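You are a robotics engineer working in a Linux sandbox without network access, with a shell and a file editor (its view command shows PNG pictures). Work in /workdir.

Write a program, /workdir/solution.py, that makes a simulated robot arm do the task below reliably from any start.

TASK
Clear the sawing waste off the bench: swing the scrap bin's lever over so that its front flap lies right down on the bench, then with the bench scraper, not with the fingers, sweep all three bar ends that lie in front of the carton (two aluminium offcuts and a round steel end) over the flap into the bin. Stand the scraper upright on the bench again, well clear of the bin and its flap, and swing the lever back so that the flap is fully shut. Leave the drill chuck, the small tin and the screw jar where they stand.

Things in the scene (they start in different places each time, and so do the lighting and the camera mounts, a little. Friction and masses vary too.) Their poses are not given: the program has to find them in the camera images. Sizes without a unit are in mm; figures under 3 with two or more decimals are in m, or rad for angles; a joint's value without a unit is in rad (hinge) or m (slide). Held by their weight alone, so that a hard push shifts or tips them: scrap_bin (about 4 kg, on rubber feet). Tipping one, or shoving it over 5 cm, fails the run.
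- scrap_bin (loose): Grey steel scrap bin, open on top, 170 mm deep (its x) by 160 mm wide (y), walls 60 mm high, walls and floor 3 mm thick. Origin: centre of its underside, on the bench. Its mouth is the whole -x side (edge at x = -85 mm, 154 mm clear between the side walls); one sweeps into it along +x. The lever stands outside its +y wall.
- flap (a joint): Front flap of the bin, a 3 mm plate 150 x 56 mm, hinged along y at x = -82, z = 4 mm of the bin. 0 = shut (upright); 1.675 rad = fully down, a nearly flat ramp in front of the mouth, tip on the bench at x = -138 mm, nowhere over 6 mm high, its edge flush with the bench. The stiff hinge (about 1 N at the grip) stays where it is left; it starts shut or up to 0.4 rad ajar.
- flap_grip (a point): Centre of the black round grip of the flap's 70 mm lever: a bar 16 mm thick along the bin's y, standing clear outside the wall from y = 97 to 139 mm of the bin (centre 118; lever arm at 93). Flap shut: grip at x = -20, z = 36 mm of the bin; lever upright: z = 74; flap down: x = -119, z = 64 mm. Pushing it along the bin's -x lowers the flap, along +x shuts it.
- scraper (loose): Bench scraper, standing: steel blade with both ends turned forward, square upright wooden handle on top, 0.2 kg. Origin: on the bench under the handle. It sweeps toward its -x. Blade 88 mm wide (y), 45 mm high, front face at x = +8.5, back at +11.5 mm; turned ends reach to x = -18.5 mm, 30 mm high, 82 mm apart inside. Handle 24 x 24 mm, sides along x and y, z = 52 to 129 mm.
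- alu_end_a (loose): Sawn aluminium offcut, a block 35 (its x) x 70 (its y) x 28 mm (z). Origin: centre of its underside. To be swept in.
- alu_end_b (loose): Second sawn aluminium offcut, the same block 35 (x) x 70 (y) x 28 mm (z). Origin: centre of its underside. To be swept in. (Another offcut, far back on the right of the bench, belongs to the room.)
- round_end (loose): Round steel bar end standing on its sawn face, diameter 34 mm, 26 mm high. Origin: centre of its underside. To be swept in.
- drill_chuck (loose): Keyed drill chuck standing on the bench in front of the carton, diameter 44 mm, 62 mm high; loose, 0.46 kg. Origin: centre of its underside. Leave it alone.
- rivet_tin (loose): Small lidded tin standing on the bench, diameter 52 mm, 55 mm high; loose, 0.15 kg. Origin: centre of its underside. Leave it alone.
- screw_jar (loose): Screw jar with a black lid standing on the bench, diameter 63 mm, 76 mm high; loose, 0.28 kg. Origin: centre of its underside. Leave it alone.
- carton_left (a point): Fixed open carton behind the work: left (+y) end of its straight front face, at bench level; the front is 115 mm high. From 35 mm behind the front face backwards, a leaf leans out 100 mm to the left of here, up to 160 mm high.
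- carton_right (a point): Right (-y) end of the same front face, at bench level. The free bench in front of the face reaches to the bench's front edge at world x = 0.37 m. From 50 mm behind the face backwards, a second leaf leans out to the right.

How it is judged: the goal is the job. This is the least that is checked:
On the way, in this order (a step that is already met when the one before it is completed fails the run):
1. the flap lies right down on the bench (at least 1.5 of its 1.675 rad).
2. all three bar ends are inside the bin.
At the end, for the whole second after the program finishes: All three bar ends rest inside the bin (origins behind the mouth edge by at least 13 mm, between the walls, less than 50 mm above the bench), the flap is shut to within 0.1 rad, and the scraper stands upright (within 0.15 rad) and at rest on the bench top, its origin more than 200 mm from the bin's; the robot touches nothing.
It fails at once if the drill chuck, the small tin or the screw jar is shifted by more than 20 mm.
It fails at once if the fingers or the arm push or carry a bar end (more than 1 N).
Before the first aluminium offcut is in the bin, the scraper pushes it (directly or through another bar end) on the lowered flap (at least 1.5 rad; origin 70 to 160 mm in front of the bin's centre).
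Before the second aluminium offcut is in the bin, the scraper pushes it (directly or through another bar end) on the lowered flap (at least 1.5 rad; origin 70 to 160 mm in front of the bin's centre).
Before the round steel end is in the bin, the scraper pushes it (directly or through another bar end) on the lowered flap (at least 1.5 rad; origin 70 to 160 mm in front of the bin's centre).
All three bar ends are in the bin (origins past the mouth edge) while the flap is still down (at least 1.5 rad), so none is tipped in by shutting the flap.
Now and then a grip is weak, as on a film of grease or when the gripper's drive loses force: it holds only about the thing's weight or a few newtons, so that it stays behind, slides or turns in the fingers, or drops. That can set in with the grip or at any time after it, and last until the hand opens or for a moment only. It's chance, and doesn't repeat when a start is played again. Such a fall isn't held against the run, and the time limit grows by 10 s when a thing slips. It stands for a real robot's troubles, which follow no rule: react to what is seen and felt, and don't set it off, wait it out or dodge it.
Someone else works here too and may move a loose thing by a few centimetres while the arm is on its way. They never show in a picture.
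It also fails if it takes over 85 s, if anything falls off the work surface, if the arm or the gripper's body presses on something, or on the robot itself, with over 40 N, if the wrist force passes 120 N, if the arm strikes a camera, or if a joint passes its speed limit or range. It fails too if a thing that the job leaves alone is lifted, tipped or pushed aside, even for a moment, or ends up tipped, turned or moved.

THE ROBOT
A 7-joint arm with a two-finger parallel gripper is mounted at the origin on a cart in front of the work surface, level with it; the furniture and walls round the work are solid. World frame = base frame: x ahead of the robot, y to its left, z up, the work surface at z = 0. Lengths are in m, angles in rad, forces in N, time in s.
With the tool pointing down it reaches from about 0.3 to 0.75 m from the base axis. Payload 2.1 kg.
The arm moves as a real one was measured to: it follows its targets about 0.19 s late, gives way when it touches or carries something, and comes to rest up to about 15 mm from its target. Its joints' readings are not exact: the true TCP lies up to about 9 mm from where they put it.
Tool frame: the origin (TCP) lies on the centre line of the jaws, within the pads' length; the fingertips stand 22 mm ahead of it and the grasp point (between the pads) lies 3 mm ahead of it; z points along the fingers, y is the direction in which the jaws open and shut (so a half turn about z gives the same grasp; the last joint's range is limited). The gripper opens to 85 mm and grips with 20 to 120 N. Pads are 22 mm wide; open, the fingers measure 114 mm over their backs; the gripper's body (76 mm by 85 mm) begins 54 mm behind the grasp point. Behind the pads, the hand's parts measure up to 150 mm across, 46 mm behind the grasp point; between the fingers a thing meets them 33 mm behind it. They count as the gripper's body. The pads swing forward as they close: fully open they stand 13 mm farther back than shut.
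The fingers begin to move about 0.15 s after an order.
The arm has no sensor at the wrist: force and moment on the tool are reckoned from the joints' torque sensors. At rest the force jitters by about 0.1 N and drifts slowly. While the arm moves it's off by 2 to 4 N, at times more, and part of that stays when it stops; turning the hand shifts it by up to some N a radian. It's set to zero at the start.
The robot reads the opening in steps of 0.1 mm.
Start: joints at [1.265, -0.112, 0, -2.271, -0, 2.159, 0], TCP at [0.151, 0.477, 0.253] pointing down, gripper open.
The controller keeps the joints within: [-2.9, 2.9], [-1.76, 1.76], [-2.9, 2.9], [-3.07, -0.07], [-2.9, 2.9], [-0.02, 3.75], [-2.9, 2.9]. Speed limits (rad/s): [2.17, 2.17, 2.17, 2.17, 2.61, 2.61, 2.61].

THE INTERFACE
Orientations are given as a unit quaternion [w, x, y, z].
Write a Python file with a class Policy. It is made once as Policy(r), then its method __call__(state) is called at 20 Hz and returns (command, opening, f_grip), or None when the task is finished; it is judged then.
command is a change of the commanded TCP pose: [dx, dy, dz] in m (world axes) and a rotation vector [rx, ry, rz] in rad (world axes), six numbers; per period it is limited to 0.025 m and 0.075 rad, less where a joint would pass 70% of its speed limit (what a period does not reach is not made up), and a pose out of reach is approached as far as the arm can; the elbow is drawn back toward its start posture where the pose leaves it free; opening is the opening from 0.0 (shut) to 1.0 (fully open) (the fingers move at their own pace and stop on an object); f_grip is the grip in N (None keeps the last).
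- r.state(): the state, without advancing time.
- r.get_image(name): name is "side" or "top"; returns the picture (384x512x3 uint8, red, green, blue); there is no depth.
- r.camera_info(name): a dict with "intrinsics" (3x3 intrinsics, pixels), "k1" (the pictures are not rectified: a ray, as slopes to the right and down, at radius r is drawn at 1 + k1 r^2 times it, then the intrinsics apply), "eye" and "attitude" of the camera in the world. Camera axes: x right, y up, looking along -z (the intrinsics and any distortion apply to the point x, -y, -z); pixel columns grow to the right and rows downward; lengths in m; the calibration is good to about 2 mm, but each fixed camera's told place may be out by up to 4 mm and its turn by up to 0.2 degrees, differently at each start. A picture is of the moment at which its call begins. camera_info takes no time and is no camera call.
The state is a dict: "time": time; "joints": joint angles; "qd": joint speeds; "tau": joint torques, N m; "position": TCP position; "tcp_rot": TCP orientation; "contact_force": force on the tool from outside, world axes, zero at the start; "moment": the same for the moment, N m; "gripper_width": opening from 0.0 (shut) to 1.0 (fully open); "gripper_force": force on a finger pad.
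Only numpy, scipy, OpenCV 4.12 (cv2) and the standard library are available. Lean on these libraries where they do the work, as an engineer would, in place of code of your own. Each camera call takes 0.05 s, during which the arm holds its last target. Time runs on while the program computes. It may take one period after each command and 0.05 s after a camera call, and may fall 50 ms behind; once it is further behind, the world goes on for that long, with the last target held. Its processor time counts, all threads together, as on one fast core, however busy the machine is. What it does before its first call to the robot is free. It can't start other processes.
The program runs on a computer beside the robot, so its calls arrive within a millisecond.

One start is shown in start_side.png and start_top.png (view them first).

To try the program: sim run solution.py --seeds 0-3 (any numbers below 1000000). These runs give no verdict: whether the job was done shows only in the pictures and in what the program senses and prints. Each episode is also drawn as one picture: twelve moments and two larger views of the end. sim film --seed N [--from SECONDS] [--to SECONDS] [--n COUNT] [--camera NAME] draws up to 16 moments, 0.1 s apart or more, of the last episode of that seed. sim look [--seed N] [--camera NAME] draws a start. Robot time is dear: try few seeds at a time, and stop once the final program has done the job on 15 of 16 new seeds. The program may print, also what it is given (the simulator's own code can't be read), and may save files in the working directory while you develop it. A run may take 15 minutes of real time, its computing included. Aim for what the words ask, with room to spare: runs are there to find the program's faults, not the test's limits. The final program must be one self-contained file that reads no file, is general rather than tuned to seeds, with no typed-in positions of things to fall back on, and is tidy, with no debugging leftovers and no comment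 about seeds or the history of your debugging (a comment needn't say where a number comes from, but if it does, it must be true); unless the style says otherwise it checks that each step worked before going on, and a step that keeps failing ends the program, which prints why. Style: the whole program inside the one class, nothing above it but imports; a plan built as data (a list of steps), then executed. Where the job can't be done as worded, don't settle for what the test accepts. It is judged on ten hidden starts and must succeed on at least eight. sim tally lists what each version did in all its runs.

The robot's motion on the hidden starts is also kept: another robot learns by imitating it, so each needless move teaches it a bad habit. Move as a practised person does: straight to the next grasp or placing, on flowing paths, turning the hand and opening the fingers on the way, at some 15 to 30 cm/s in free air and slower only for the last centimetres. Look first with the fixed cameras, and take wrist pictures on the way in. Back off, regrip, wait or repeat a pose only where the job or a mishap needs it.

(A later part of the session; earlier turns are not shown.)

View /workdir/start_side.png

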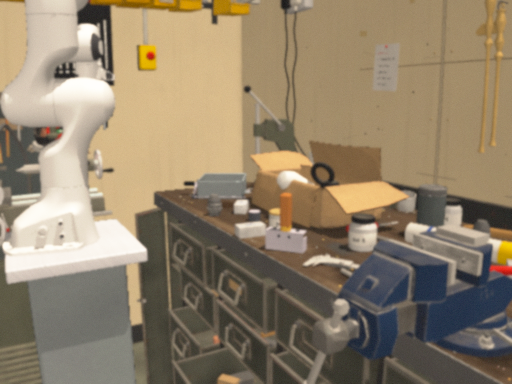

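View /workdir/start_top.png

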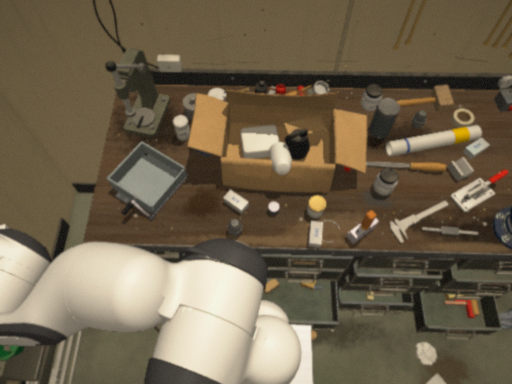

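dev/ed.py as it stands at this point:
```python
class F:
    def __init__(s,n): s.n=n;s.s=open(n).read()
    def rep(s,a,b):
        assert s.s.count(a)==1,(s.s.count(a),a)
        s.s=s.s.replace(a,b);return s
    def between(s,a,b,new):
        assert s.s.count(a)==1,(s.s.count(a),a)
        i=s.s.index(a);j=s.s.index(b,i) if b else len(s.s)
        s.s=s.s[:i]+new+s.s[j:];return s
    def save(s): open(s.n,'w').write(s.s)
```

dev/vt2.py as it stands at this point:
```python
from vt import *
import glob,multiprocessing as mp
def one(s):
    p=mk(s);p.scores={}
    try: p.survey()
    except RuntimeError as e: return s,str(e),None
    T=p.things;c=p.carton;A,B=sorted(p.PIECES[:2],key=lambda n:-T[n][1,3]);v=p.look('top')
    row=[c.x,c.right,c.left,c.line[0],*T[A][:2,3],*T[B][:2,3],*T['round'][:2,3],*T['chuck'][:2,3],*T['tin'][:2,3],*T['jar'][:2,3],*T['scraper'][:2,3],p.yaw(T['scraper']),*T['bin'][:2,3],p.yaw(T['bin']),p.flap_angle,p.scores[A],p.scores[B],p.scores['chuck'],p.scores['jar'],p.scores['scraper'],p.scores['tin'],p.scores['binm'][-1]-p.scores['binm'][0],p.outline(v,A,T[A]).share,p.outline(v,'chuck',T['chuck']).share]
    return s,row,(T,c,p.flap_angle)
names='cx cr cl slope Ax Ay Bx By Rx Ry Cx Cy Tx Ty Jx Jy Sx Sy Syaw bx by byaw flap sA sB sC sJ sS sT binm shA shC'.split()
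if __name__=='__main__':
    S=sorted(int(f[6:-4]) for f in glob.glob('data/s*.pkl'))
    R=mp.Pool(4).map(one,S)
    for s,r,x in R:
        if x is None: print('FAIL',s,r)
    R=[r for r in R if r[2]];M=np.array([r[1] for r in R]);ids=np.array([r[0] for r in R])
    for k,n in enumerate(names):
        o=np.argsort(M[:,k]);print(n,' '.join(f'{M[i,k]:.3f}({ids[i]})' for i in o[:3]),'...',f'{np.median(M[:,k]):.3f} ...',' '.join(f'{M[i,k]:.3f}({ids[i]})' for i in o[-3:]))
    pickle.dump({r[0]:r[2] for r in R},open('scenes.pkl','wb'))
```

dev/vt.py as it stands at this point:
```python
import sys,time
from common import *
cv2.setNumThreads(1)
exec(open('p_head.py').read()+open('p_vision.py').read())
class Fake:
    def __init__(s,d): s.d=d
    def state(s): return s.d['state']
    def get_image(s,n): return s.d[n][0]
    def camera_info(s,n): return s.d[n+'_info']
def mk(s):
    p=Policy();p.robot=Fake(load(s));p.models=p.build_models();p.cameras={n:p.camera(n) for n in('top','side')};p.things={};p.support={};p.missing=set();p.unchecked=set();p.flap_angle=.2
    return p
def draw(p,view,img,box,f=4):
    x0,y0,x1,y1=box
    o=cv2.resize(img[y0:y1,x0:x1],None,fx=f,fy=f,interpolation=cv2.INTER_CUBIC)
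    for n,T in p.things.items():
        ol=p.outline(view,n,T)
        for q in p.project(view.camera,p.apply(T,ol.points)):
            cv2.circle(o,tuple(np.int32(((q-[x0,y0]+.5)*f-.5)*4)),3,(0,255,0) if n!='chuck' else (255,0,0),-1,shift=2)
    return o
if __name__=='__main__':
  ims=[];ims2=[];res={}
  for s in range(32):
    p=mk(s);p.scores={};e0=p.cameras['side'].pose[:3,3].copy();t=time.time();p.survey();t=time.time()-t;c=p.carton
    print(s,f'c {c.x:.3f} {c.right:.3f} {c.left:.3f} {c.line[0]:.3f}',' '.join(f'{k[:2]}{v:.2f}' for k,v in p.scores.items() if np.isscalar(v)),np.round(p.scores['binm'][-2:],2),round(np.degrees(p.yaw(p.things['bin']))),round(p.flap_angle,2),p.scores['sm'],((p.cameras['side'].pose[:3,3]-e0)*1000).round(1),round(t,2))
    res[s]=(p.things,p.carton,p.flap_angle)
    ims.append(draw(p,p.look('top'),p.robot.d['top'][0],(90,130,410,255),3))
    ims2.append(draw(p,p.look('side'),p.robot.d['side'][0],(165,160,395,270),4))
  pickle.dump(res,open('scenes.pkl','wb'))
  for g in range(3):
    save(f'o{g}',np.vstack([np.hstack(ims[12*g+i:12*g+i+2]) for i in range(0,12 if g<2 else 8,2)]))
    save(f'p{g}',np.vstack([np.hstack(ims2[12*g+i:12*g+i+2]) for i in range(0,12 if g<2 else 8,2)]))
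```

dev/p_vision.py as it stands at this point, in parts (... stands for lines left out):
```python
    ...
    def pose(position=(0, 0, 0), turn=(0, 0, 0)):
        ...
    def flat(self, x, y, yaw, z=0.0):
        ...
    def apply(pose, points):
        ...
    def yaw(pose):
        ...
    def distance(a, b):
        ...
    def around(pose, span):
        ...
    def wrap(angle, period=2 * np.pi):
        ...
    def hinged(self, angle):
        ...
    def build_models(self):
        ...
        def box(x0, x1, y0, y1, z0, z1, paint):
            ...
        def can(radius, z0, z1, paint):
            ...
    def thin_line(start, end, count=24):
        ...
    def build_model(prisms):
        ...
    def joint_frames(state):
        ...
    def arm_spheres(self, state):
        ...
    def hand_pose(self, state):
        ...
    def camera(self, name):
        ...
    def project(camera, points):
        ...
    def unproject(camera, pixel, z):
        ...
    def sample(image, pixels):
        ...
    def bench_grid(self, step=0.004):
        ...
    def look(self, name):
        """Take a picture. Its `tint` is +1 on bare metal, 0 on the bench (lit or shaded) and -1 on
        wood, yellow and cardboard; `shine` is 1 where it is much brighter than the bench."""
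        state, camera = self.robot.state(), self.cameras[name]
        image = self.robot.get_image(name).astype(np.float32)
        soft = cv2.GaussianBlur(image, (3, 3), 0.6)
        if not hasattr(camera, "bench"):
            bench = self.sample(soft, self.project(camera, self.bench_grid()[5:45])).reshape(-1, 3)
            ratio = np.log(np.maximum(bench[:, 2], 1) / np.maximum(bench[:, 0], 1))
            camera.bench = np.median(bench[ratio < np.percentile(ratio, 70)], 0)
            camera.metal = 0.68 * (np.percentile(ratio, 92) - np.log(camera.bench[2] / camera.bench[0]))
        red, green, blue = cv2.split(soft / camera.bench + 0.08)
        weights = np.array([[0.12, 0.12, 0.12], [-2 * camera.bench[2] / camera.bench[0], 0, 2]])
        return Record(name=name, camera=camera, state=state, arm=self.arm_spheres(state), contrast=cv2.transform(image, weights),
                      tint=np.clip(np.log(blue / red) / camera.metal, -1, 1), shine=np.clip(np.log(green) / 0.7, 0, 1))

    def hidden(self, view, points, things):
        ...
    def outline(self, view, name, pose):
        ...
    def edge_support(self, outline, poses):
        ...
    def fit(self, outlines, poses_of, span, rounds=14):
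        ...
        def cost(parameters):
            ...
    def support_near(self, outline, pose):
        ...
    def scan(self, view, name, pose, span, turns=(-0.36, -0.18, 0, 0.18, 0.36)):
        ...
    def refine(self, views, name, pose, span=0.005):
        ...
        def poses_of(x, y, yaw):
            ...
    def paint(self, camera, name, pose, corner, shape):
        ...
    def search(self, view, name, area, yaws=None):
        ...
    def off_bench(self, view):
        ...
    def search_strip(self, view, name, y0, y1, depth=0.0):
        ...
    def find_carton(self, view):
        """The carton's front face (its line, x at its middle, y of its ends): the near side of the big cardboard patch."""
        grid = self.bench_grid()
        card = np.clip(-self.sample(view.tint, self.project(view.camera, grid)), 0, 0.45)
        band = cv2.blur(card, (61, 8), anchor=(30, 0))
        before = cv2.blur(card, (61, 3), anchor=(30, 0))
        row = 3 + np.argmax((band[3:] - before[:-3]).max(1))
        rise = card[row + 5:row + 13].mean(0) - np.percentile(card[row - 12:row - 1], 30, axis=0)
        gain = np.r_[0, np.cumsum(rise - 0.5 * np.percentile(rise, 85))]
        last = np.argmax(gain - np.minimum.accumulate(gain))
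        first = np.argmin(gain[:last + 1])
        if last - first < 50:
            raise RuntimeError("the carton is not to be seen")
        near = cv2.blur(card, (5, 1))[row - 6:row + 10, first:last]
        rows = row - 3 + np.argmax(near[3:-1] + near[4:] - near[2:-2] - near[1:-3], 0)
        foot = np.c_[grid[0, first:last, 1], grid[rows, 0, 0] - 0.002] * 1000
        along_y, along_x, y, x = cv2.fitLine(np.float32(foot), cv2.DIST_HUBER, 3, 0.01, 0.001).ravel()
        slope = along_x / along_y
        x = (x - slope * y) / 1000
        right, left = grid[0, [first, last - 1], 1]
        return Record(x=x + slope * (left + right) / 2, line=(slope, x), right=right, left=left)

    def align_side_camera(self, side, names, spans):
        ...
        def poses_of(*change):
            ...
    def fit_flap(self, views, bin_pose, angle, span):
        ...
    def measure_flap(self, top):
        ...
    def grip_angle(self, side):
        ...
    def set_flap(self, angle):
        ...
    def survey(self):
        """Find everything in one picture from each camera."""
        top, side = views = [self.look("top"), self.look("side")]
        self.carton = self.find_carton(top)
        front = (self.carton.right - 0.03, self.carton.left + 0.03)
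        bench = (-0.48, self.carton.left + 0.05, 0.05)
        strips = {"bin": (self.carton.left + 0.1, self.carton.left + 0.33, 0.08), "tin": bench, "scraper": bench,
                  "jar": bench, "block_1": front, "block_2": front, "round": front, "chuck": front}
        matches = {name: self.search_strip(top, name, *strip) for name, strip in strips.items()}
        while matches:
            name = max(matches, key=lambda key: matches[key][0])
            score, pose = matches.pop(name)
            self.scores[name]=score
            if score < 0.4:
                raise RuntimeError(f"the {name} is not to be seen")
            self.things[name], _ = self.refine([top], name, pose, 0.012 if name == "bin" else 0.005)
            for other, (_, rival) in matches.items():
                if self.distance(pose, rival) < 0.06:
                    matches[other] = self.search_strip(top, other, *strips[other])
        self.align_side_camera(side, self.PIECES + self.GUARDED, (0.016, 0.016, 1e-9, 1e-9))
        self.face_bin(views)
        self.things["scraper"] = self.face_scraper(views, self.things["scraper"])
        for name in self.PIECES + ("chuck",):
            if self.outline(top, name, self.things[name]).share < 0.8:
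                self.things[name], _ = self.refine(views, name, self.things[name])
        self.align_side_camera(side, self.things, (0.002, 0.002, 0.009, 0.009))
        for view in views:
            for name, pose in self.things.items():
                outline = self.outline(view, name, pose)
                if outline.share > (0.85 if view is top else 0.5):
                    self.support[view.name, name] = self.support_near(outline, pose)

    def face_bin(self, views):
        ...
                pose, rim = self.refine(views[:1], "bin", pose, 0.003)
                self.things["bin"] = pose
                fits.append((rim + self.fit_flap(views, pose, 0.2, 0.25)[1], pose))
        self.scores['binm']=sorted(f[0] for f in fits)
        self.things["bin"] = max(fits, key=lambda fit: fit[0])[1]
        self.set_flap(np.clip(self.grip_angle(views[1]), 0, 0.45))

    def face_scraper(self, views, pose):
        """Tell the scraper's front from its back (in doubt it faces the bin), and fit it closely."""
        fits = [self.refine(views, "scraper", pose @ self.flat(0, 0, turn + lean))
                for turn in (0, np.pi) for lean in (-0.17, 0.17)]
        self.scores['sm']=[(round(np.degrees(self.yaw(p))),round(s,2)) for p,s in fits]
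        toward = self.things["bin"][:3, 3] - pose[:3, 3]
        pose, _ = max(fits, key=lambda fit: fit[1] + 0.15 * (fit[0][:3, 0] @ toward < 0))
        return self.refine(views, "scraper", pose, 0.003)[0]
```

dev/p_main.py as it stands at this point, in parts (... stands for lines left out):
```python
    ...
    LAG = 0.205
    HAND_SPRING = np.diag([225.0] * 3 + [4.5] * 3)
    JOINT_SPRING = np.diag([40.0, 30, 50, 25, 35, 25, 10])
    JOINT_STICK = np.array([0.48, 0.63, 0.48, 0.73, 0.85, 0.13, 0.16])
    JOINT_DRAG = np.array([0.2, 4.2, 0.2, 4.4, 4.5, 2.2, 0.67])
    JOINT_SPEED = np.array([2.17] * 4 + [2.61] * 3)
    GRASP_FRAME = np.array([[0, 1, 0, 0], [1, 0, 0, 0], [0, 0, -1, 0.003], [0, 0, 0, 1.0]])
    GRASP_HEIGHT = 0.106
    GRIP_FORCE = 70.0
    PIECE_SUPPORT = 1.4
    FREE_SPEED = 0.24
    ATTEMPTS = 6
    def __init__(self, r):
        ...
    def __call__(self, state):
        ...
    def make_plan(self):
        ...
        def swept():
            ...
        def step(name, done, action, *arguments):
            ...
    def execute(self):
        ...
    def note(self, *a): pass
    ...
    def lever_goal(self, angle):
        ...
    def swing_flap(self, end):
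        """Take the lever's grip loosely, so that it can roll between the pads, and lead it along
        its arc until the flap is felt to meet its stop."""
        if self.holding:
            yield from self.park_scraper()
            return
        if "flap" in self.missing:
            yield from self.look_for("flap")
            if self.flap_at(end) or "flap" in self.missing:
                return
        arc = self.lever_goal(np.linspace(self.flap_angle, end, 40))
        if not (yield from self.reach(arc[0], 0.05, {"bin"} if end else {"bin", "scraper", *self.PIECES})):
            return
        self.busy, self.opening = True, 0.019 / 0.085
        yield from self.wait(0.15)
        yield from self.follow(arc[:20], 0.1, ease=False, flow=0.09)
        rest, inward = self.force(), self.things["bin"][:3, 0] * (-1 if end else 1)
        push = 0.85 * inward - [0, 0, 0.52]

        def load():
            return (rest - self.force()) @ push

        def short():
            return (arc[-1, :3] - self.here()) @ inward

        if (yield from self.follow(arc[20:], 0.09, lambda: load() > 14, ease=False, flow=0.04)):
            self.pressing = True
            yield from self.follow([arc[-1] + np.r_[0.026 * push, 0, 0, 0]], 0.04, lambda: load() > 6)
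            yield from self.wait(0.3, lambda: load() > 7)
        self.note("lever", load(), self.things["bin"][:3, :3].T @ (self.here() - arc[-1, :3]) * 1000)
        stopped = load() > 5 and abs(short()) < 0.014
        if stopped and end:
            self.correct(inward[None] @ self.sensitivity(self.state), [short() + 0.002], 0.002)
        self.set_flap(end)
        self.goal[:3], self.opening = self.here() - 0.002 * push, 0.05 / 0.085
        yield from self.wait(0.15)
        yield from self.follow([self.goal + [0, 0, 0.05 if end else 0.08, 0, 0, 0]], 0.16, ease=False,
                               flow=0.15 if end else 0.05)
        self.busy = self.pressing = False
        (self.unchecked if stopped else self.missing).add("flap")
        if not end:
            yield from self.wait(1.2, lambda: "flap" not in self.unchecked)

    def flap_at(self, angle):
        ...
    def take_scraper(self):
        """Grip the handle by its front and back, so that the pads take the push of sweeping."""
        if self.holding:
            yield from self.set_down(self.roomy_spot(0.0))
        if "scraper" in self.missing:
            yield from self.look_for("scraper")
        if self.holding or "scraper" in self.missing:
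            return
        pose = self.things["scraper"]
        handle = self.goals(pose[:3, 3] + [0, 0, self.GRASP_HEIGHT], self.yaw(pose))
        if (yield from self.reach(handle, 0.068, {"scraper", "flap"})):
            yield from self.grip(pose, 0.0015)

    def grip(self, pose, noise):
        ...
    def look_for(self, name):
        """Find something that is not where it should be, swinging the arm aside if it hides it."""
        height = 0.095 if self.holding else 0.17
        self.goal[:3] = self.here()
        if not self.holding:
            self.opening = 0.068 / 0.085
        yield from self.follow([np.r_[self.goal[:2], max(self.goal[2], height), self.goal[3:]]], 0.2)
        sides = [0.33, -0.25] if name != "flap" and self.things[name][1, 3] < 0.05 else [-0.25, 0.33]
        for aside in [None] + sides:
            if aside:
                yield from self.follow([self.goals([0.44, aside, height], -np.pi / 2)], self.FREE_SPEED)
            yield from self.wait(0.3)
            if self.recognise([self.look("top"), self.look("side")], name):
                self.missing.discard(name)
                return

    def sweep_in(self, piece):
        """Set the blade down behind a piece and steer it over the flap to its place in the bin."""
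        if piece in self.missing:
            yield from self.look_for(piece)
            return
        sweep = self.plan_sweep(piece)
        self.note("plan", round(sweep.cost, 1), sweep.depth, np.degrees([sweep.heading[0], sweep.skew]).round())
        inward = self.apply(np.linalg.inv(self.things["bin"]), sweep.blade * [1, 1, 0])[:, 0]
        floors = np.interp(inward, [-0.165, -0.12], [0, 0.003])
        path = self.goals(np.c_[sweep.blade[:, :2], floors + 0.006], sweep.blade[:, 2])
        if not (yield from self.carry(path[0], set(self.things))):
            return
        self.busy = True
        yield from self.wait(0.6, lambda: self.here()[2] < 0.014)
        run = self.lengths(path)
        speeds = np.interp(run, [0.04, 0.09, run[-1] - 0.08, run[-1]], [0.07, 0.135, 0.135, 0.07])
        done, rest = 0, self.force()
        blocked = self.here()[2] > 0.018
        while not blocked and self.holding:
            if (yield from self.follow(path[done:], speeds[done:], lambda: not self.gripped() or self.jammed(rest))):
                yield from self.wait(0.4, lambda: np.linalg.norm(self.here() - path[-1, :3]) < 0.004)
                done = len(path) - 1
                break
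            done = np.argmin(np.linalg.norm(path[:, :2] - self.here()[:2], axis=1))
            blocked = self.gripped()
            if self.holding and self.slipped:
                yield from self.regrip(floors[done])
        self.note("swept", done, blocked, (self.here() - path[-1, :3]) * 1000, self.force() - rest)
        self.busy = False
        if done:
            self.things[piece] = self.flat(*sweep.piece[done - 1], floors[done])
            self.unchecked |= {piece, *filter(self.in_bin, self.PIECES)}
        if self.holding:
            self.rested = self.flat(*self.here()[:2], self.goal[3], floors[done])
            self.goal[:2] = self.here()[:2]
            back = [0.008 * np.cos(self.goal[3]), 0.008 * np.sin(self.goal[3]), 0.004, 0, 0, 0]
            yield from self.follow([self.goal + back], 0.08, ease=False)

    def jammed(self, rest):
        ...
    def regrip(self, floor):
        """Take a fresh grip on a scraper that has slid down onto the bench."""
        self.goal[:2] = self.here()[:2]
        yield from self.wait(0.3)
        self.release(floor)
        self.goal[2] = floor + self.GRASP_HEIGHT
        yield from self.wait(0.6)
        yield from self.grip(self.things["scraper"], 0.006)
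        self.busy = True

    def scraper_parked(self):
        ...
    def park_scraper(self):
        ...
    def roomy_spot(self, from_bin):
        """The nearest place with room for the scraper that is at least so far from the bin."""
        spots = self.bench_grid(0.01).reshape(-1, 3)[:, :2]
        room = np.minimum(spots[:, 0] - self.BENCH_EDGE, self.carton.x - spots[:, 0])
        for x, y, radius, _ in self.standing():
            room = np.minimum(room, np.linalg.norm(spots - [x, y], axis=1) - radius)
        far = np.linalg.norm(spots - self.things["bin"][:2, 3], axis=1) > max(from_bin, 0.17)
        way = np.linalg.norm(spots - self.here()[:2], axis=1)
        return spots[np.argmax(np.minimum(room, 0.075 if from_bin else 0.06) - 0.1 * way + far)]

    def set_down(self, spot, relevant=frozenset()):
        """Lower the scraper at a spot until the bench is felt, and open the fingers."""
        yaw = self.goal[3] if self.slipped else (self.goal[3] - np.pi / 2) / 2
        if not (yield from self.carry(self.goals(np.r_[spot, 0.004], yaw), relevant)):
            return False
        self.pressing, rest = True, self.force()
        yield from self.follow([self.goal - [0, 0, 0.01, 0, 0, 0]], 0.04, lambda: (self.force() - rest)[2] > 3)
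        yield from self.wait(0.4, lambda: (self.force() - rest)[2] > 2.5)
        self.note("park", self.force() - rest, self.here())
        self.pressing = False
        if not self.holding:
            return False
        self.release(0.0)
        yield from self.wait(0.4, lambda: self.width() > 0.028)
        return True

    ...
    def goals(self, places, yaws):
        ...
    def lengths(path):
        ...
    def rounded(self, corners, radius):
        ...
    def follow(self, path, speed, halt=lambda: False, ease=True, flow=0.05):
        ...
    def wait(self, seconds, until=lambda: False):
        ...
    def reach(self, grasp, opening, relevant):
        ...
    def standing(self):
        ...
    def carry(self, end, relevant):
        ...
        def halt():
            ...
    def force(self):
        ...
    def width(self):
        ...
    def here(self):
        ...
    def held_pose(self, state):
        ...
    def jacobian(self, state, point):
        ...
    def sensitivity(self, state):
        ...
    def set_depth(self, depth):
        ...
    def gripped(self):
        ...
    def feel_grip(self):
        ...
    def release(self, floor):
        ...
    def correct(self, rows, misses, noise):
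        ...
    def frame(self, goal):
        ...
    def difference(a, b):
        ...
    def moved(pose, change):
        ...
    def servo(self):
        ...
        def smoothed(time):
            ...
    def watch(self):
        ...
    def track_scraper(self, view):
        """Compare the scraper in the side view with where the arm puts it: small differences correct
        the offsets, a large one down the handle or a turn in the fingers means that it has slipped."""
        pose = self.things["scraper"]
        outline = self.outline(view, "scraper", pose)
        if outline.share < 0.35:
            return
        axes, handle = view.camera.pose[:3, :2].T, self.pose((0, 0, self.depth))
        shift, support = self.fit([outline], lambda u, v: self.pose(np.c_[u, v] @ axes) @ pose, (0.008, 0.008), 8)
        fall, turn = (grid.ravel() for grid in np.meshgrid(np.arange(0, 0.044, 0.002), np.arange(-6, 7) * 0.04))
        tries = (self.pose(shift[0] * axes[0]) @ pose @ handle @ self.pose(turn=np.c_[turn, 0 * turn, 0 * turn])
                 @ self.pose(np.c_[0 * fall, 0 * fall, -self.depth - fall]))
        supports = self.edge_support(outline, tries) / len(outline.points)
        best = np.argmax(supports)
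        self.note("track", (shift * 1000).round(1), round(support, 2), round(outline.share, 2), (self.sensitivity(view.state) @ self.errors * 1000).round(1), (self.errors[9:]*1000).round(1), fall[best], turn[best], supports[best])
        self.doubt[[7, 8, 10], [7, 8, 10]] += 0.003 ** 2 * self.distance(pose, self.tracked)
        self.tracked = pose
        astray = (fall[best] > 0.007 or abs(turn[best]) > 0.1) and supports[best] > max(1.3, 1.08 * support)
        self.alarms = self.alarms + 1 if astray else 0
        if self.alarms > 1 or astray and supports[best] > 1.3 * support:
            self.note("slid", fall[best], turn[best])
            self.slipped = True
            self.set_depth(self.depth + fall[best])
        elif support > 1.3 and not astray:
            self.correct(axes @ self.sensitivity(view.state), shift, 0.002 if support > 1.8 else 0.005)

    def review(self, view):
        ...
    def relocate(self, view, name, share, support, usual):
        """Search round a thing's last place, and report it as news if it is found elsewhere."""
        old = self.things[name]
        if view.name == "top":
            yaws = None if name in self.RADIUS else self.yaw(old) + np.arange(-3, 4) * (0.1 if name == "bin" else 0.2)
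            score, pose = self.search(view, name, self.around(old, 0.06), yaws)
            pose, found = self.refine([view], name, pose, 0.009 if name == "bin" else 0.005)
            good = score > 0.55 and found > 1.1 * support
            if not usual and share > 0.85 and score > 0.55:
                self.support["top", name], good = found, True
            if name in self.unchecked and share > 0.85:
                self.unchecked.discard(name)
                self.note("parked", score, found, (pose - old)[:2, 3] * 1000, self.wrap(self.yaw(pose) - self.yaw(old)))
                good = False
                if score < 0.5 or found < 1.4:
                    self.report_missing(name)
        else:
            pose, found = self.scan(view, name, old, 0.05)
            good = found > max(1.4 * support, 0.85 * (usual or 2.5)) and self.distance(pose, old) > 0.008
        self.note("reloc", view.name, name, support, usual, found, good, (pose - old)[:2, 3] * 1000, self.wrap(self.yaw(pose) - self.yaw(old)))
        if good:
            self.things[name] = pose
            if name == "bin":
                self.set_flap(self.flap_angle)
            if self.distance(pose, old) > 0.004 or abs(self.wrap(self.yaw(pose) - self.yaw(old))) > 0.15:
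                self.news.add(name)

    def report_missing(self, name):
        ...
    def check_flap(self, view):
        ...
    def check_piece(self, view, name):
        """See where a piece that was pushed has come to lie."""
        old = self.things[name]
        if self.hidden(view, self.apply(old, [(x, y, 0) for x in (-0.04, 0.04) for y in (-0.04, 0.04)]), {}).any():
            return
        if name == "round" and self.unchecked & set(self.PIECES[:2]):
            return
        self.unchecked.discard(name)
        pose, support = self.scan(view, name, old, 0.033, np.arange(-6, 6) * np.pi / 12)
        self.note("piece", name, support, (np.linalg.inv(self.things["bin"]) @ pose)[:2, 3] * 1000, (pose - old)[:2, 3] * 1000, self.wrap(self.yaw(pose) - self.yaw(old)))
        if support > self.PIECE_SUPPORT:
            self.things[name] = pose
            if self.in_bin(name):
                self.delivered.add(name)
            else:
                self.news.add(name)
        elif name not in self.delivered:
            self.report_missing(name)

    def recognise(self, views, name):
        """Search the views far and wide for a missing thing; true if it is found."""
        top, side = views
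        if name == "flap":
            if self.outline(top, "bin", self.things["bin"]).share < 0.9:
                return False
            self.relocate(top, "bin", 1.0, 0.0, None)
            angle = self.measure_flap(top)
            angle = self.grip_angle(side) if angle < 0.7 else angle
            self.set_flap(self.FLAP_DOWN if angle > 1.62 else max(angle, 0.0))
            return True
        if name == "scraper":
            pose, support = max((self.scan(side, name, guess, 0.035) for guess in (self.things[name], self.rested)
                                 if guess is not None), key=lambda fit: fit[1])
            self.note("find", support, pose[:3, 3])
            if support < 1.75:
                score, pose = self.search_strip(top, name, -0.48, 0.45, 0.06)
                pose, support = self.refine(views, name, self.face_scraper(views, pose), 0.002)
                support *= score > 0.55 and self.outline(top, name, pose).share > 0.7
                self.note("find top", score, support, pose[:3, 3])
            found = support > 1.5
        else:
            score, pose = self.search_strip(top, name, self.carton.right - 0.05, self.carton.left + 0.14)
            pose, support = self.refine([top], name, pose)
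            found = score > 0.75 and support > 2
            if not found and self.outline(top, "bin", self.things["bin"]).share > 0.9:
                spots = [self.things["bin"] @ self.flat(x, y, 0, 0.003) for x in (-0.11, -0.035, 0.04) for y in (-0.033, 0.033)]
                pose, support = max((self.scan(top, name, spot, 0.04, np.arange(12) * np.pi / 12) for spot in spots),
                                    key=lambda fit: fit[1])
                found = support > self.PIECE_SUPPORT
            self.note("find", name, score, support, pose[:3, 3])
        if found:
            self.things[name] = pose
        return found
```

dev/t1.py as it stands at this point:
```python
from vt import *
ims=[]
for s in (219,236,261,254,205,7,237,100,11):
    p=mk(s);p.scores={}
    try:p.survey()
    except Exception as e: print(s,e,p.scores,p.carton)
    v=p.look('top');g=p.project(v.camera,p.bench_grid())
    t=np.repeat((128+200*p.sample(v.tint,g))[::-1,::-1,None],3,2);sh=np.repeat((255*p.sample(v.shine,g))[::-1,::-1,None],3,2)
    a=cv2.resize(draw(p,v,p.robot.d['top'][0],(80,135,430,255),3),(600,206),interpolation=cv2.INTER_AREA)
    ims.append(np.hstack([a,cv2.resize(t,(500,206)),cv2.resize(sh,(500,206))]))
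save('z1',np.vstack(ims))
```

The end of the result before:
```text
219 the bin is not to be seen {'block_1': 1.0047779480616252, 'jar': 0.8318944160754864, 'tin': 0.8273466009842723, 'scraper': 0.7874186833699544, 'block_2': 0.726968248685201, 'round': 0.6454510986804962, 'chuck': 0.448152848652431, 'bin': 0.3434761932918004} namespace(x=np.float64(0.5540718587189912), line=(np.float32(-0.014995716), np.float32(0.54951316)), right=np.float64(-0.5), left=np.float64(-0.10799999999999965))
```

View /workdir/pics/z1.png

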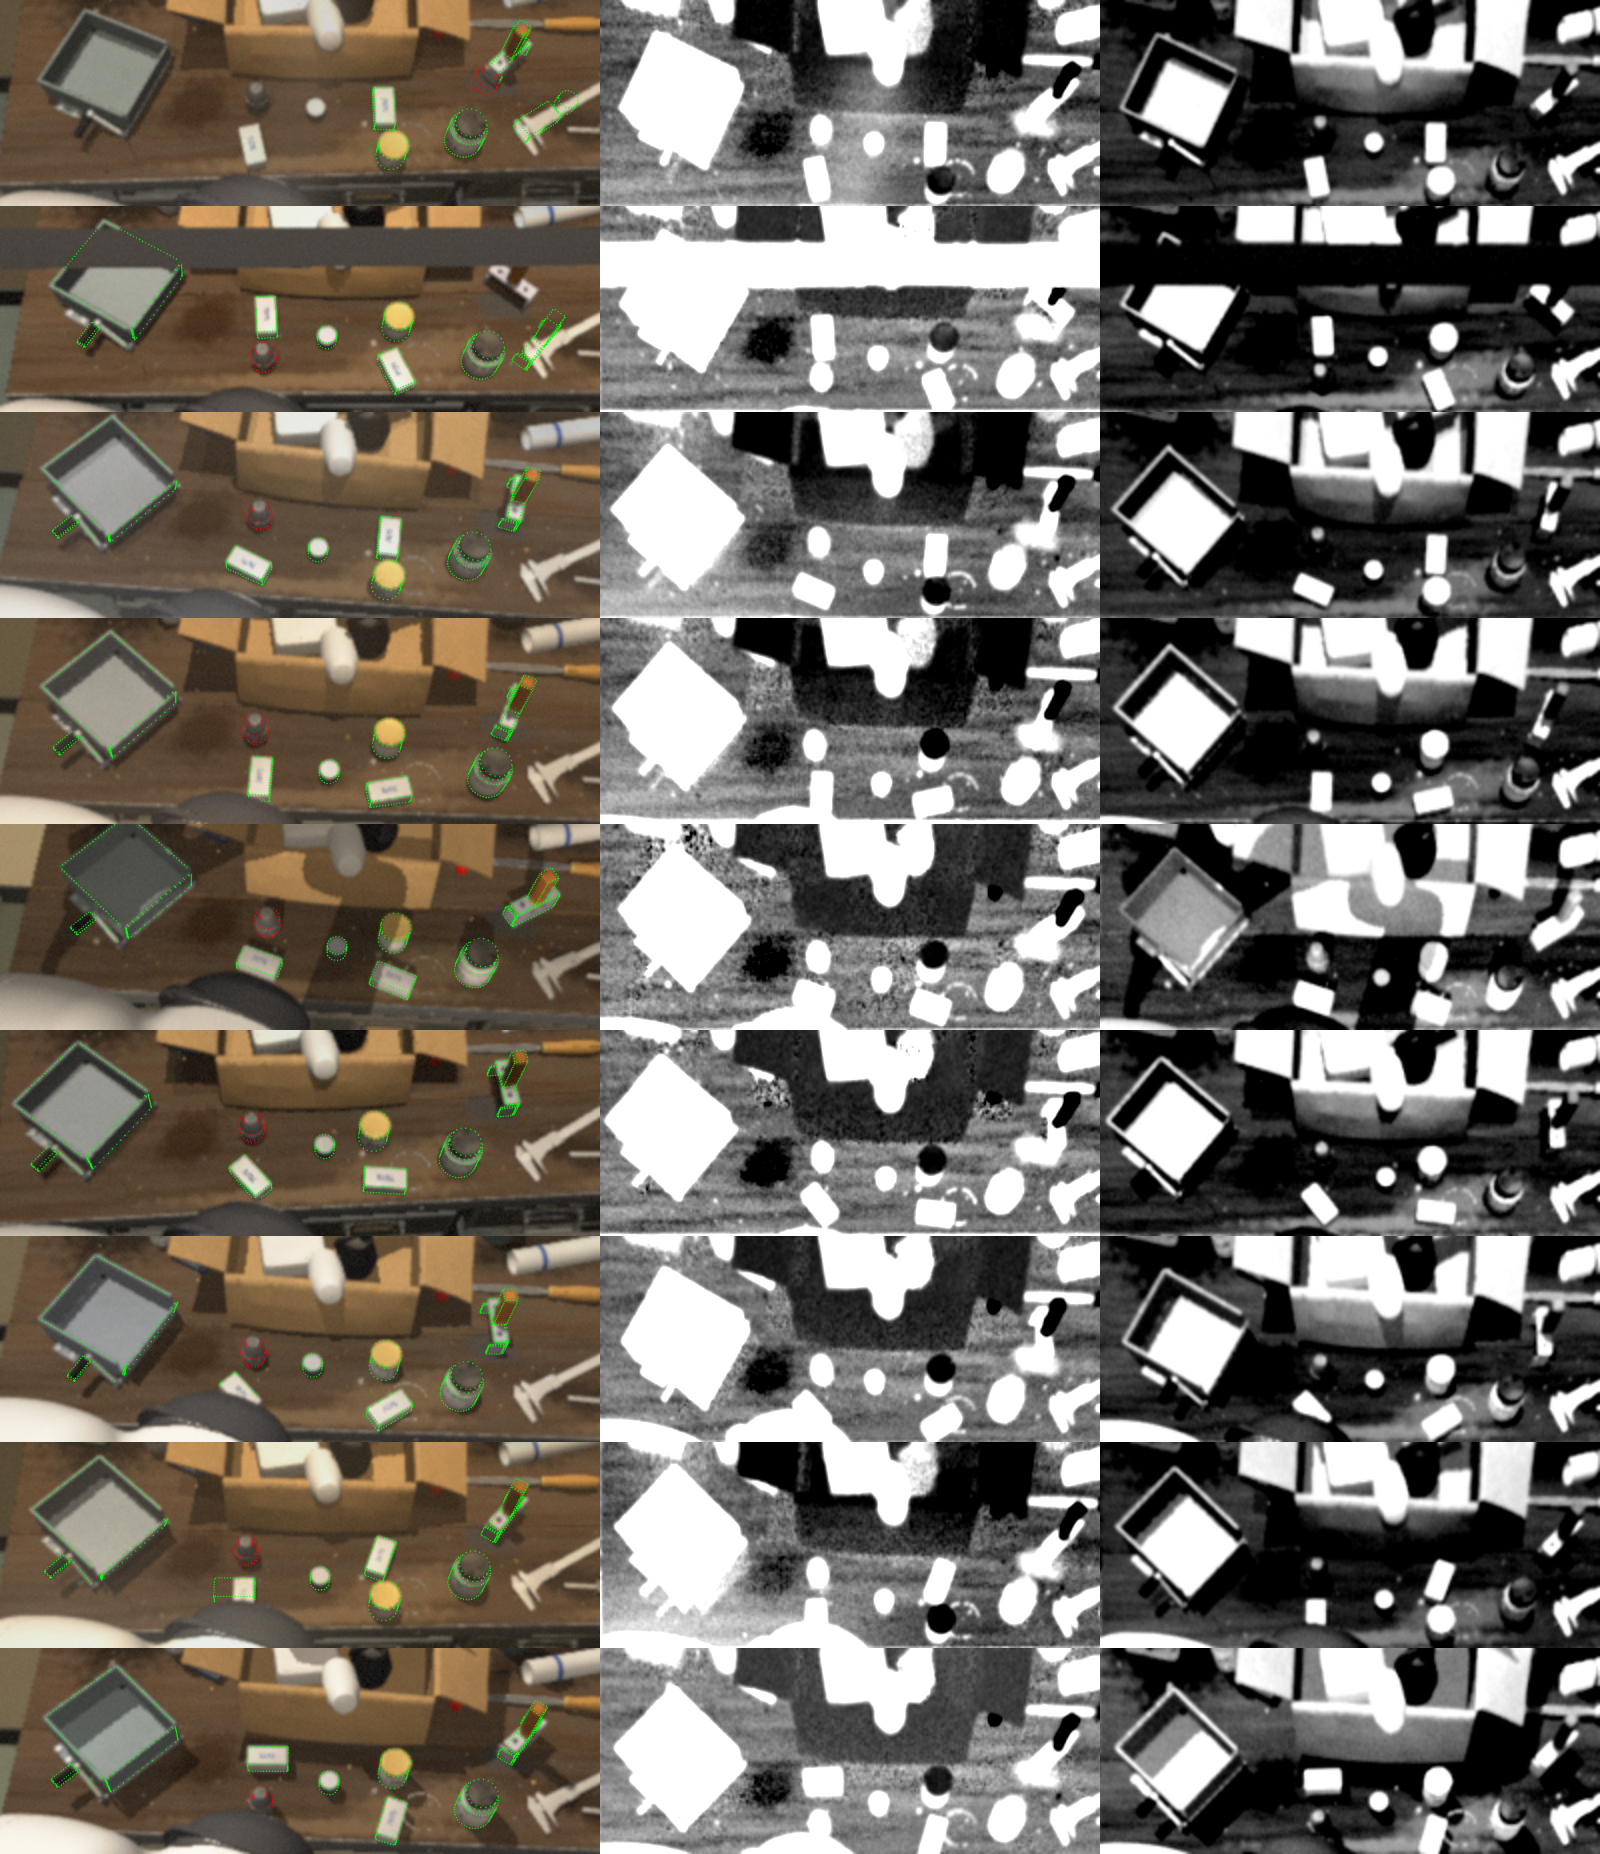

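```bash
cd /workdir/dev; python3 - <<'E'
from ed import F
f=F('p_vision.py')
f.between("        band = cv2.blur(card, (61, 8)","        near = cv2.blur(card",'''        width = round(self.CARTON_WIDTH / 0.004)
        band, before = (cv2.blur(card, (width, rows), anchor=(0, 0))[:, :-width] for rows in (8, 3))
        row = 3 + np.argmax((band[3:] - before[:-3]).max(1))
        first = np.argmax(band[row + 2] + band[row + 6])
        last = first + width
        if band[row, first] - before[row - 3, first] < 0.08:
            raise RuntimeError("the carton is not to be seen")
''')
f.rep('''                      tint=np.clip(np.log(blue / red) / camera.metal, -1, 1), shine=np.clip(np.log(green) / 0.7, 0, 1))''','''                      hue=hue, tint=np.clip(hue, -1, 1), shine=np.clip(np.log(green) / 0.7, 0, 1))''')
f.rep("        weights = np.array(","        hue = np.log(blue / red) / camera.metal\n        weights = np.array(")
f.rep('''        self.things["scraper"] = self.face_scraper(views, self.things["scraper"])
        for name in self.PIECES + ("chuck",):
            if self.outline(top, name, self.things[name]).share < 0.8:
                self.things[name], _ = self.refine(views, name, self.things[name])
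''','''        self.things["scraper"], support = self.find_scraper(views, self.things["scraper"])
        self.scores['ss']=support
        if support < 1.3:
            raise RuntimeError("the scraper is not to be seen")
        for name in self.PIECES + ("chuck",):
            if self.outline(top, name, self.things[name]).share < 0.8:
                guesses = self.things[name], self.scan(side, name, self.things[name], 0.035, self.HALF_TURN)[0]
                self.things[name], _ = max((self.refine(views, name, guess) for guess in guesses), key=lambda fit: fit[1])
''')
f.rep("            if score < 0.4:\n",'            if score < 0.4 and name != "scraper":\n')
f.between("    def face_scraper",None,'''    def find_scraper(self, views, guess):
        """Fit the standing scraper where its orange handle shows from the side, near the guess if that agrees.
        In doubt about front and back, it faces the bin. Gives the pose and its support."""
        top, side = views
        spots = self.bench_grid(0.005)[:52].reshape(-1, 3)
        across = side.camera.pose[:3, 0]

        def hue(heights, offsets=(0,)):
            points = np.array([offset * across + [0, 0, z] for z in heights for offset in offsets])
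            return np.clip(self.sample(side.hue, self.project(side.camera, spots[:, None] + points)), -2.5, 1).mean(1)

        shaft = (0.06, 0.075, 0.09, 0.105, 0.12)
        score = hue(shaft, (-0.02, 0.02)) + hue((0.137,)) / 2 + hue((0.015, 0.036)) - 2.5 * hue(shaft)
        spot = self.flat(*spots[np.argmax(score), :2], 0)
        self.scores['hd']=self.distance(spot, guess)
        if self.distance(spot, guess) > 0.05:
            guess, _ = self.scan(side, "scraper", spot, 0.03, self.HALF_TURN)
        fits = [self.refine(views, "scraper", guess @ self.flat(0, 0, turn + lean))
                for turn in (0, np.pi) for lean in (-0.17, 0.17)]
        toward = self.things["bin"][:3, 3] - guess[:3, 3]
        pose, _ = max(fits, key=lambda fit: fit[1] + 0.15 * (fit[0][:3, 0] @ toward < 0))
        return self.refine(views, "scraper", pose, 0.003)
''')
f.save()
F('p_head.py').rep("    HINGE","    CARTON_WIDTH = 0.336\n    HALF_TURN = np.arange(-6, 6) * np.pi / 12\n    HINGE").save()

f=F('p_main.py')
f.rep("np.arange(-6, 6) * np.pi / 12","self.HALF_TURN").rep("np.arange(12) * np.pi / 12","self.HALF_TURN")
f.between('''            pose, support = max((self.scan(side, name, guess, 0.035)''',"        else:\n            score, pose = self.search_strip(top, name, self.carton.right",'''            pose, support = self.find_scraper(views, self.things[name])
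            self.note("find", support, pose[:3, 3])
            found = support > 1.6
''')
f.rep('''            yaws = None if name in self.RADIUS else self.yaw(old) + np.arange(-3, 4) * (0.1 if name == "bin" else 0.2)
''','''            yaws = self.yaw(old) + np.arange(-3, 4) * 0.1 if name in ("bin", "scraper") else None
''')
f.rep("abs(self.wrap(self.yaw(pose) - self.yaw(old))) > 0.15","abs(self.wrap(self.yaw(pose) - self.yaw(old), np.pi)) > 0.15")
f.rep('''            pose, found = self.scan(view, name, old, 0.05)
            good = found > max(1.4 * support, 0.85 * (usual or 2.5))''','''            pose, found = self.scan(view, name, old, 0.05)
            good = found > max(1.4 * support, 0.78 * (usual or 2.5), 1.5)''')
f.between("        fall, turn = (grid.ravel()","        self.note(\"track\"",'''        falls = np.arange(0, np.clip(pose[2, 3] + 0.004, 0.005, 0.044), 0.002)
        fall, turn = (grid.ravel() for grid in np.meshgrid(np.r_[falls, 0], np.arange(-6, 7) * 0.04))
        tries = (self.pose(shift[0] * axes[0]) @ pose @ handle @ self.pose(turn=np.c_[turn, 0 * turn, 0 * turn])
                 @ self.pose(np.c_[0 * fall, 0 * fall, -self.depth - fall]))
        tries[-1], fall[-1], turn[-1] = self.pose(shift @ axes) @ pose, 0, 0
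        spine = self.apply(tries, [(0.011, 0, z) for z in (0.03, 0.036, 0.054, 0.06)])
        supports = (self.edge_support(outline, tries) / len(outline.points)
                    + self.sample(view.tint, self.project(view.camera, spine)) @ [0.25, 0.25, -0.25, -0.25])
        best = np.argmax(supports)
        gain = supports[best] - supports[-1]
''')
f.rep("fall[best], turn[best], supports[best])","fall[best], turn[best], gain)")
f.rep("and supports[best] > max(1.3, 1.08 * support)","and gain > 0.2 and supports[best] > 2")
f.rep("astray and supports[best] > 1.3 * support","astray and gain > 0.6")
f.rep('''            self.correct(axes @ self.sensitivity(view.state), shift, 0.002 if support > 1.8 else 0.005)
''','''            self.correct(axes @ self.sensitivity(view.state), shift, 0.002 if support > 1.8 else 0.005)
''')
f.rep('''        if self.holding:
            yield from self.set_down(self.roomy_spot(0.0))
''','''        if self.holding and self.distance(self.frame(self.goal), self.rested) < 0.03:
            yield from self.regrip(self.rested[2, 3])
            self.busy = False
            return
        if self.holding:
            yield from self.set_down(self.roomy_spot(0.0))
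''')
f.rep('''        self.goal[:2] = self.here()[:2]
        yield from self.wait(0.3)
        self.release(floor)
''','''        self.goal[:3] = self.here()
        yield from self.follow([np.r_[self.goal[:2], floor - 0.001, self.goal[3:]]], 0.12)
        yield from self.wait(0.3)
        if not self.holding:
            return
        self.release(floor)
''').rep('"""Take a fresh grip on a scraper that has slid down onto the bench."""','"""Stand the scraper right where it is and take a fresh grip on it."""')
f.rep('''        way = np.linalg.norm(spots - self.here()[:2], axis=1)
''','''        far &= (spots[:, 1] > self.carton.right - 0.03) & (spots[:, 1] < self.carton.left + 0.06)
        way = np.linalg.norm(spots - self.here()[:2], axis=1)
''')
f.rep('''[self.goal - [0, 0, 0.01, 0, 0, 0]], 0.04, lambda: (self.force() - rest)[2] > 3)
        yield from self.wait(0.4, lambda: (self.force() - rest)[2] > 2.5)
''','''[self.goal - [0, 0, 0.035, 0, 0, 0]], 0.03,
                               lambda: (self.force() - rest)[2] > 4 or not self.holding)
        self.goal[2] = self.here()[2] - 0.002
''')
f.save()
f=F('vt2.py');f.rep(".share]",".share,p.scores['ss'],p.scores['hd'],p.refine([v,p.look('side')],A,T[A],.002)[1]]").rep("shA shC","shA shC ss hd supA").save()
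E
OMP_NUM_THREADS=1 python3 vt2.py;  sed -i 's/(219,236,261,254,205,7,237,100,11)/(219,236,237,100,224,262,205,215)/' t1.py; python3 - <<'E'
from vt import *
ims=[]
for s in (219,236,237,100,224,262):
    p=mk(s);p.scores={};p.survey()
    ims.append(np.hstack([draw(p,p.look('top'),p.robot.d['top'][0],(90,140,410,255),3),draw(p,p.look('side'),p.robot.d['side'][0],(150,160,410,275),3)]))
save('z1',np.vstack(ims))
E
```

View /workdir/pics/z1.png

```text
FAIL 219 the bin is not to be seen
cx 0.548(238) 0.550(4) 0.550(29) ... 0.556 ... 0.562(235) 0.563(21) 0.564(254)
cr -0.240(23) -0.240(214) -0.240(209) ... -0.232 ... -0.228(262) -0.224(217) -0.224(233)
cl 0.092(23) 0.092(214) 0.092(209) ... 0.100 ... 0.104(262) 0.108(217) 0.108(233)
slope -0.000(217) -0.000(242) -0.000(203) ... 0.026 ... 0.047(15) 0.048(245) 0.051(206)
Ax 0.410(17) 0.410(227) 0.411(1) ... 0.425 ... 0.514(13) 0.514(0) 0.517(21)
Ay 0.049(259) 0.049(255) 0.050(11) ... 0.061 ... 0.074(28) 0.074(24) 0.074(19)
Bx 0.394(11) 0.395(227) 0.397(207) ... 0.409 ... 0.496(27) 0.497(235) 0.499(202)
By -0.189(210) -0.186(218) -0.186(200) ... -0.171 ... -0.159(213) -0.159(233) -0.156(217)
Rx 0.427(257) 0.428(229) 0.429(30) ... 0.465 ... 0.503(245) 0.503(13) 0.507(9)
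Ry -0.075(240) -0.074(231) -0.074(20) ... -0.058 ... -0.040(9) -0.038(15) -0.037(1)
Cx 0.411(259) 0.412(241) 0.414(25) ... 0.501 ... 0.514(7) 0.514(22) 0.516(9)
Cy 0.048(20) 0.048(204) 0.049(227) ... 0.061 ... 0.071(14) 0.071(19) 0.075(217)
Tx 0.394(224) 0.396(26) 0.396(25) ... 0.483 ... 0.495(6) 0.498(21) 0.500(254)
Ty -0.190(210) -0.187(20) -0.187(239) ... -0.171 ... -0.157(216) -0.156(19) -0.156(203)
Jx 0.416(259) 0.419(224) 0.422(214) ... 0.456 ... 0.578(226) 0.578(28) 0.578(208)
Jy -0.407(207) -0.406(253) -0.406(210) ... -0.335 ... -0.299(230) -0.296(19) -0.295(203)
Sx 0.419(257) 0.419(229) 0.421(232) ... 0.551 ... 0.581(239) 0.581(31) 0.583(202)
Sy -0.411(5) -0.410(246) -0.410(100) ... -0.383 ... -0.302(0) -0.300(223) -0.300(14)
Syaw -2.613(205) -2.604(201) -2.585(239) ... -1.662 ... -0.547(1) -0.546(28) -0.539(255)
bx 0.542(29) 0.544(11) 0.547(25) ... 0.567 ... 0.582(201) 0.583(9) 0.585(31)
by 0.310(25) 0.310(240) 0.312(215) ... 0.328 ... 0.348(1) 0.348(28) 0.349(19)
byaw 0.790(0) 0.794(209) 0.797(11) ... 0.927 ... 1.108(1) 1.110(257) 1.126(230)
flap 0.000(3) 0.010(13) 0.010(28) ... 0.220 ... 0.400(27) 0.400(206) 0.440(18)
sA 0.601(237) 0.624(262) 0.681(224) ... 0.991 ... 1.053(259) 1.056(7) 1.061(4)
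sB 0.890(203) 0.903(11) 0.906(223) ... 0.968 ... 1.018(226) 1.018(235) 1.021(224)
sC 0.710(11) 0.712(30) 0.726(212) ... 0.915 ... 0.978(218) 0.979(16) 0.990(13)
sJ 0.511(257) 0.558(15) 0.564(217) ... 0.802 ... 1.016(235) 1.024(216) 1.050(256)
sS 0.447(236) 0.631(215) 0.729(243) ... 0.913 ... 1.067(223) 1.075(229) 1.081(245)
sT 0.657(24) 0.658(5) 0.666(243) ... 0.964 ... 1.168(206) 1.170(222) 1.181(13)
binm 1.176(205) 1.414(234) 1.565(236) ... 2.246 ... 2.714(255) 2.842(239) 2.876(2)
shA 0.272(237) 0.370(224) 0.383(262) ... 1.000 ... 1.000(259) 1.000(258) 1.000(261)
shC 0.556(11) 0.556(30) 0.574(28) ... 1.000 ... 1.000(260) 1.000(261) 1.000(262)
ss 1.619(215) 1.684(235) 1.699(239) ... 2.131 ... 2.707(255) 2.787(12) 2.809(232)
hd 0.002(207) 0.002(226) 0.002(20) ... 0.013 ... 0.040(259) 0.042(100) 0.127(236)
supA 2.065(203) 2.240(25) 2.271(234) ... 2.909 ... 3.355(24) 3.372(236) 3.403(243)
Traceback (most recent call last):
  File "<stdin>", line 4, in <module>
  File "<string>", line 450, in survey
RuntimeError: the bin is not to be seen
```

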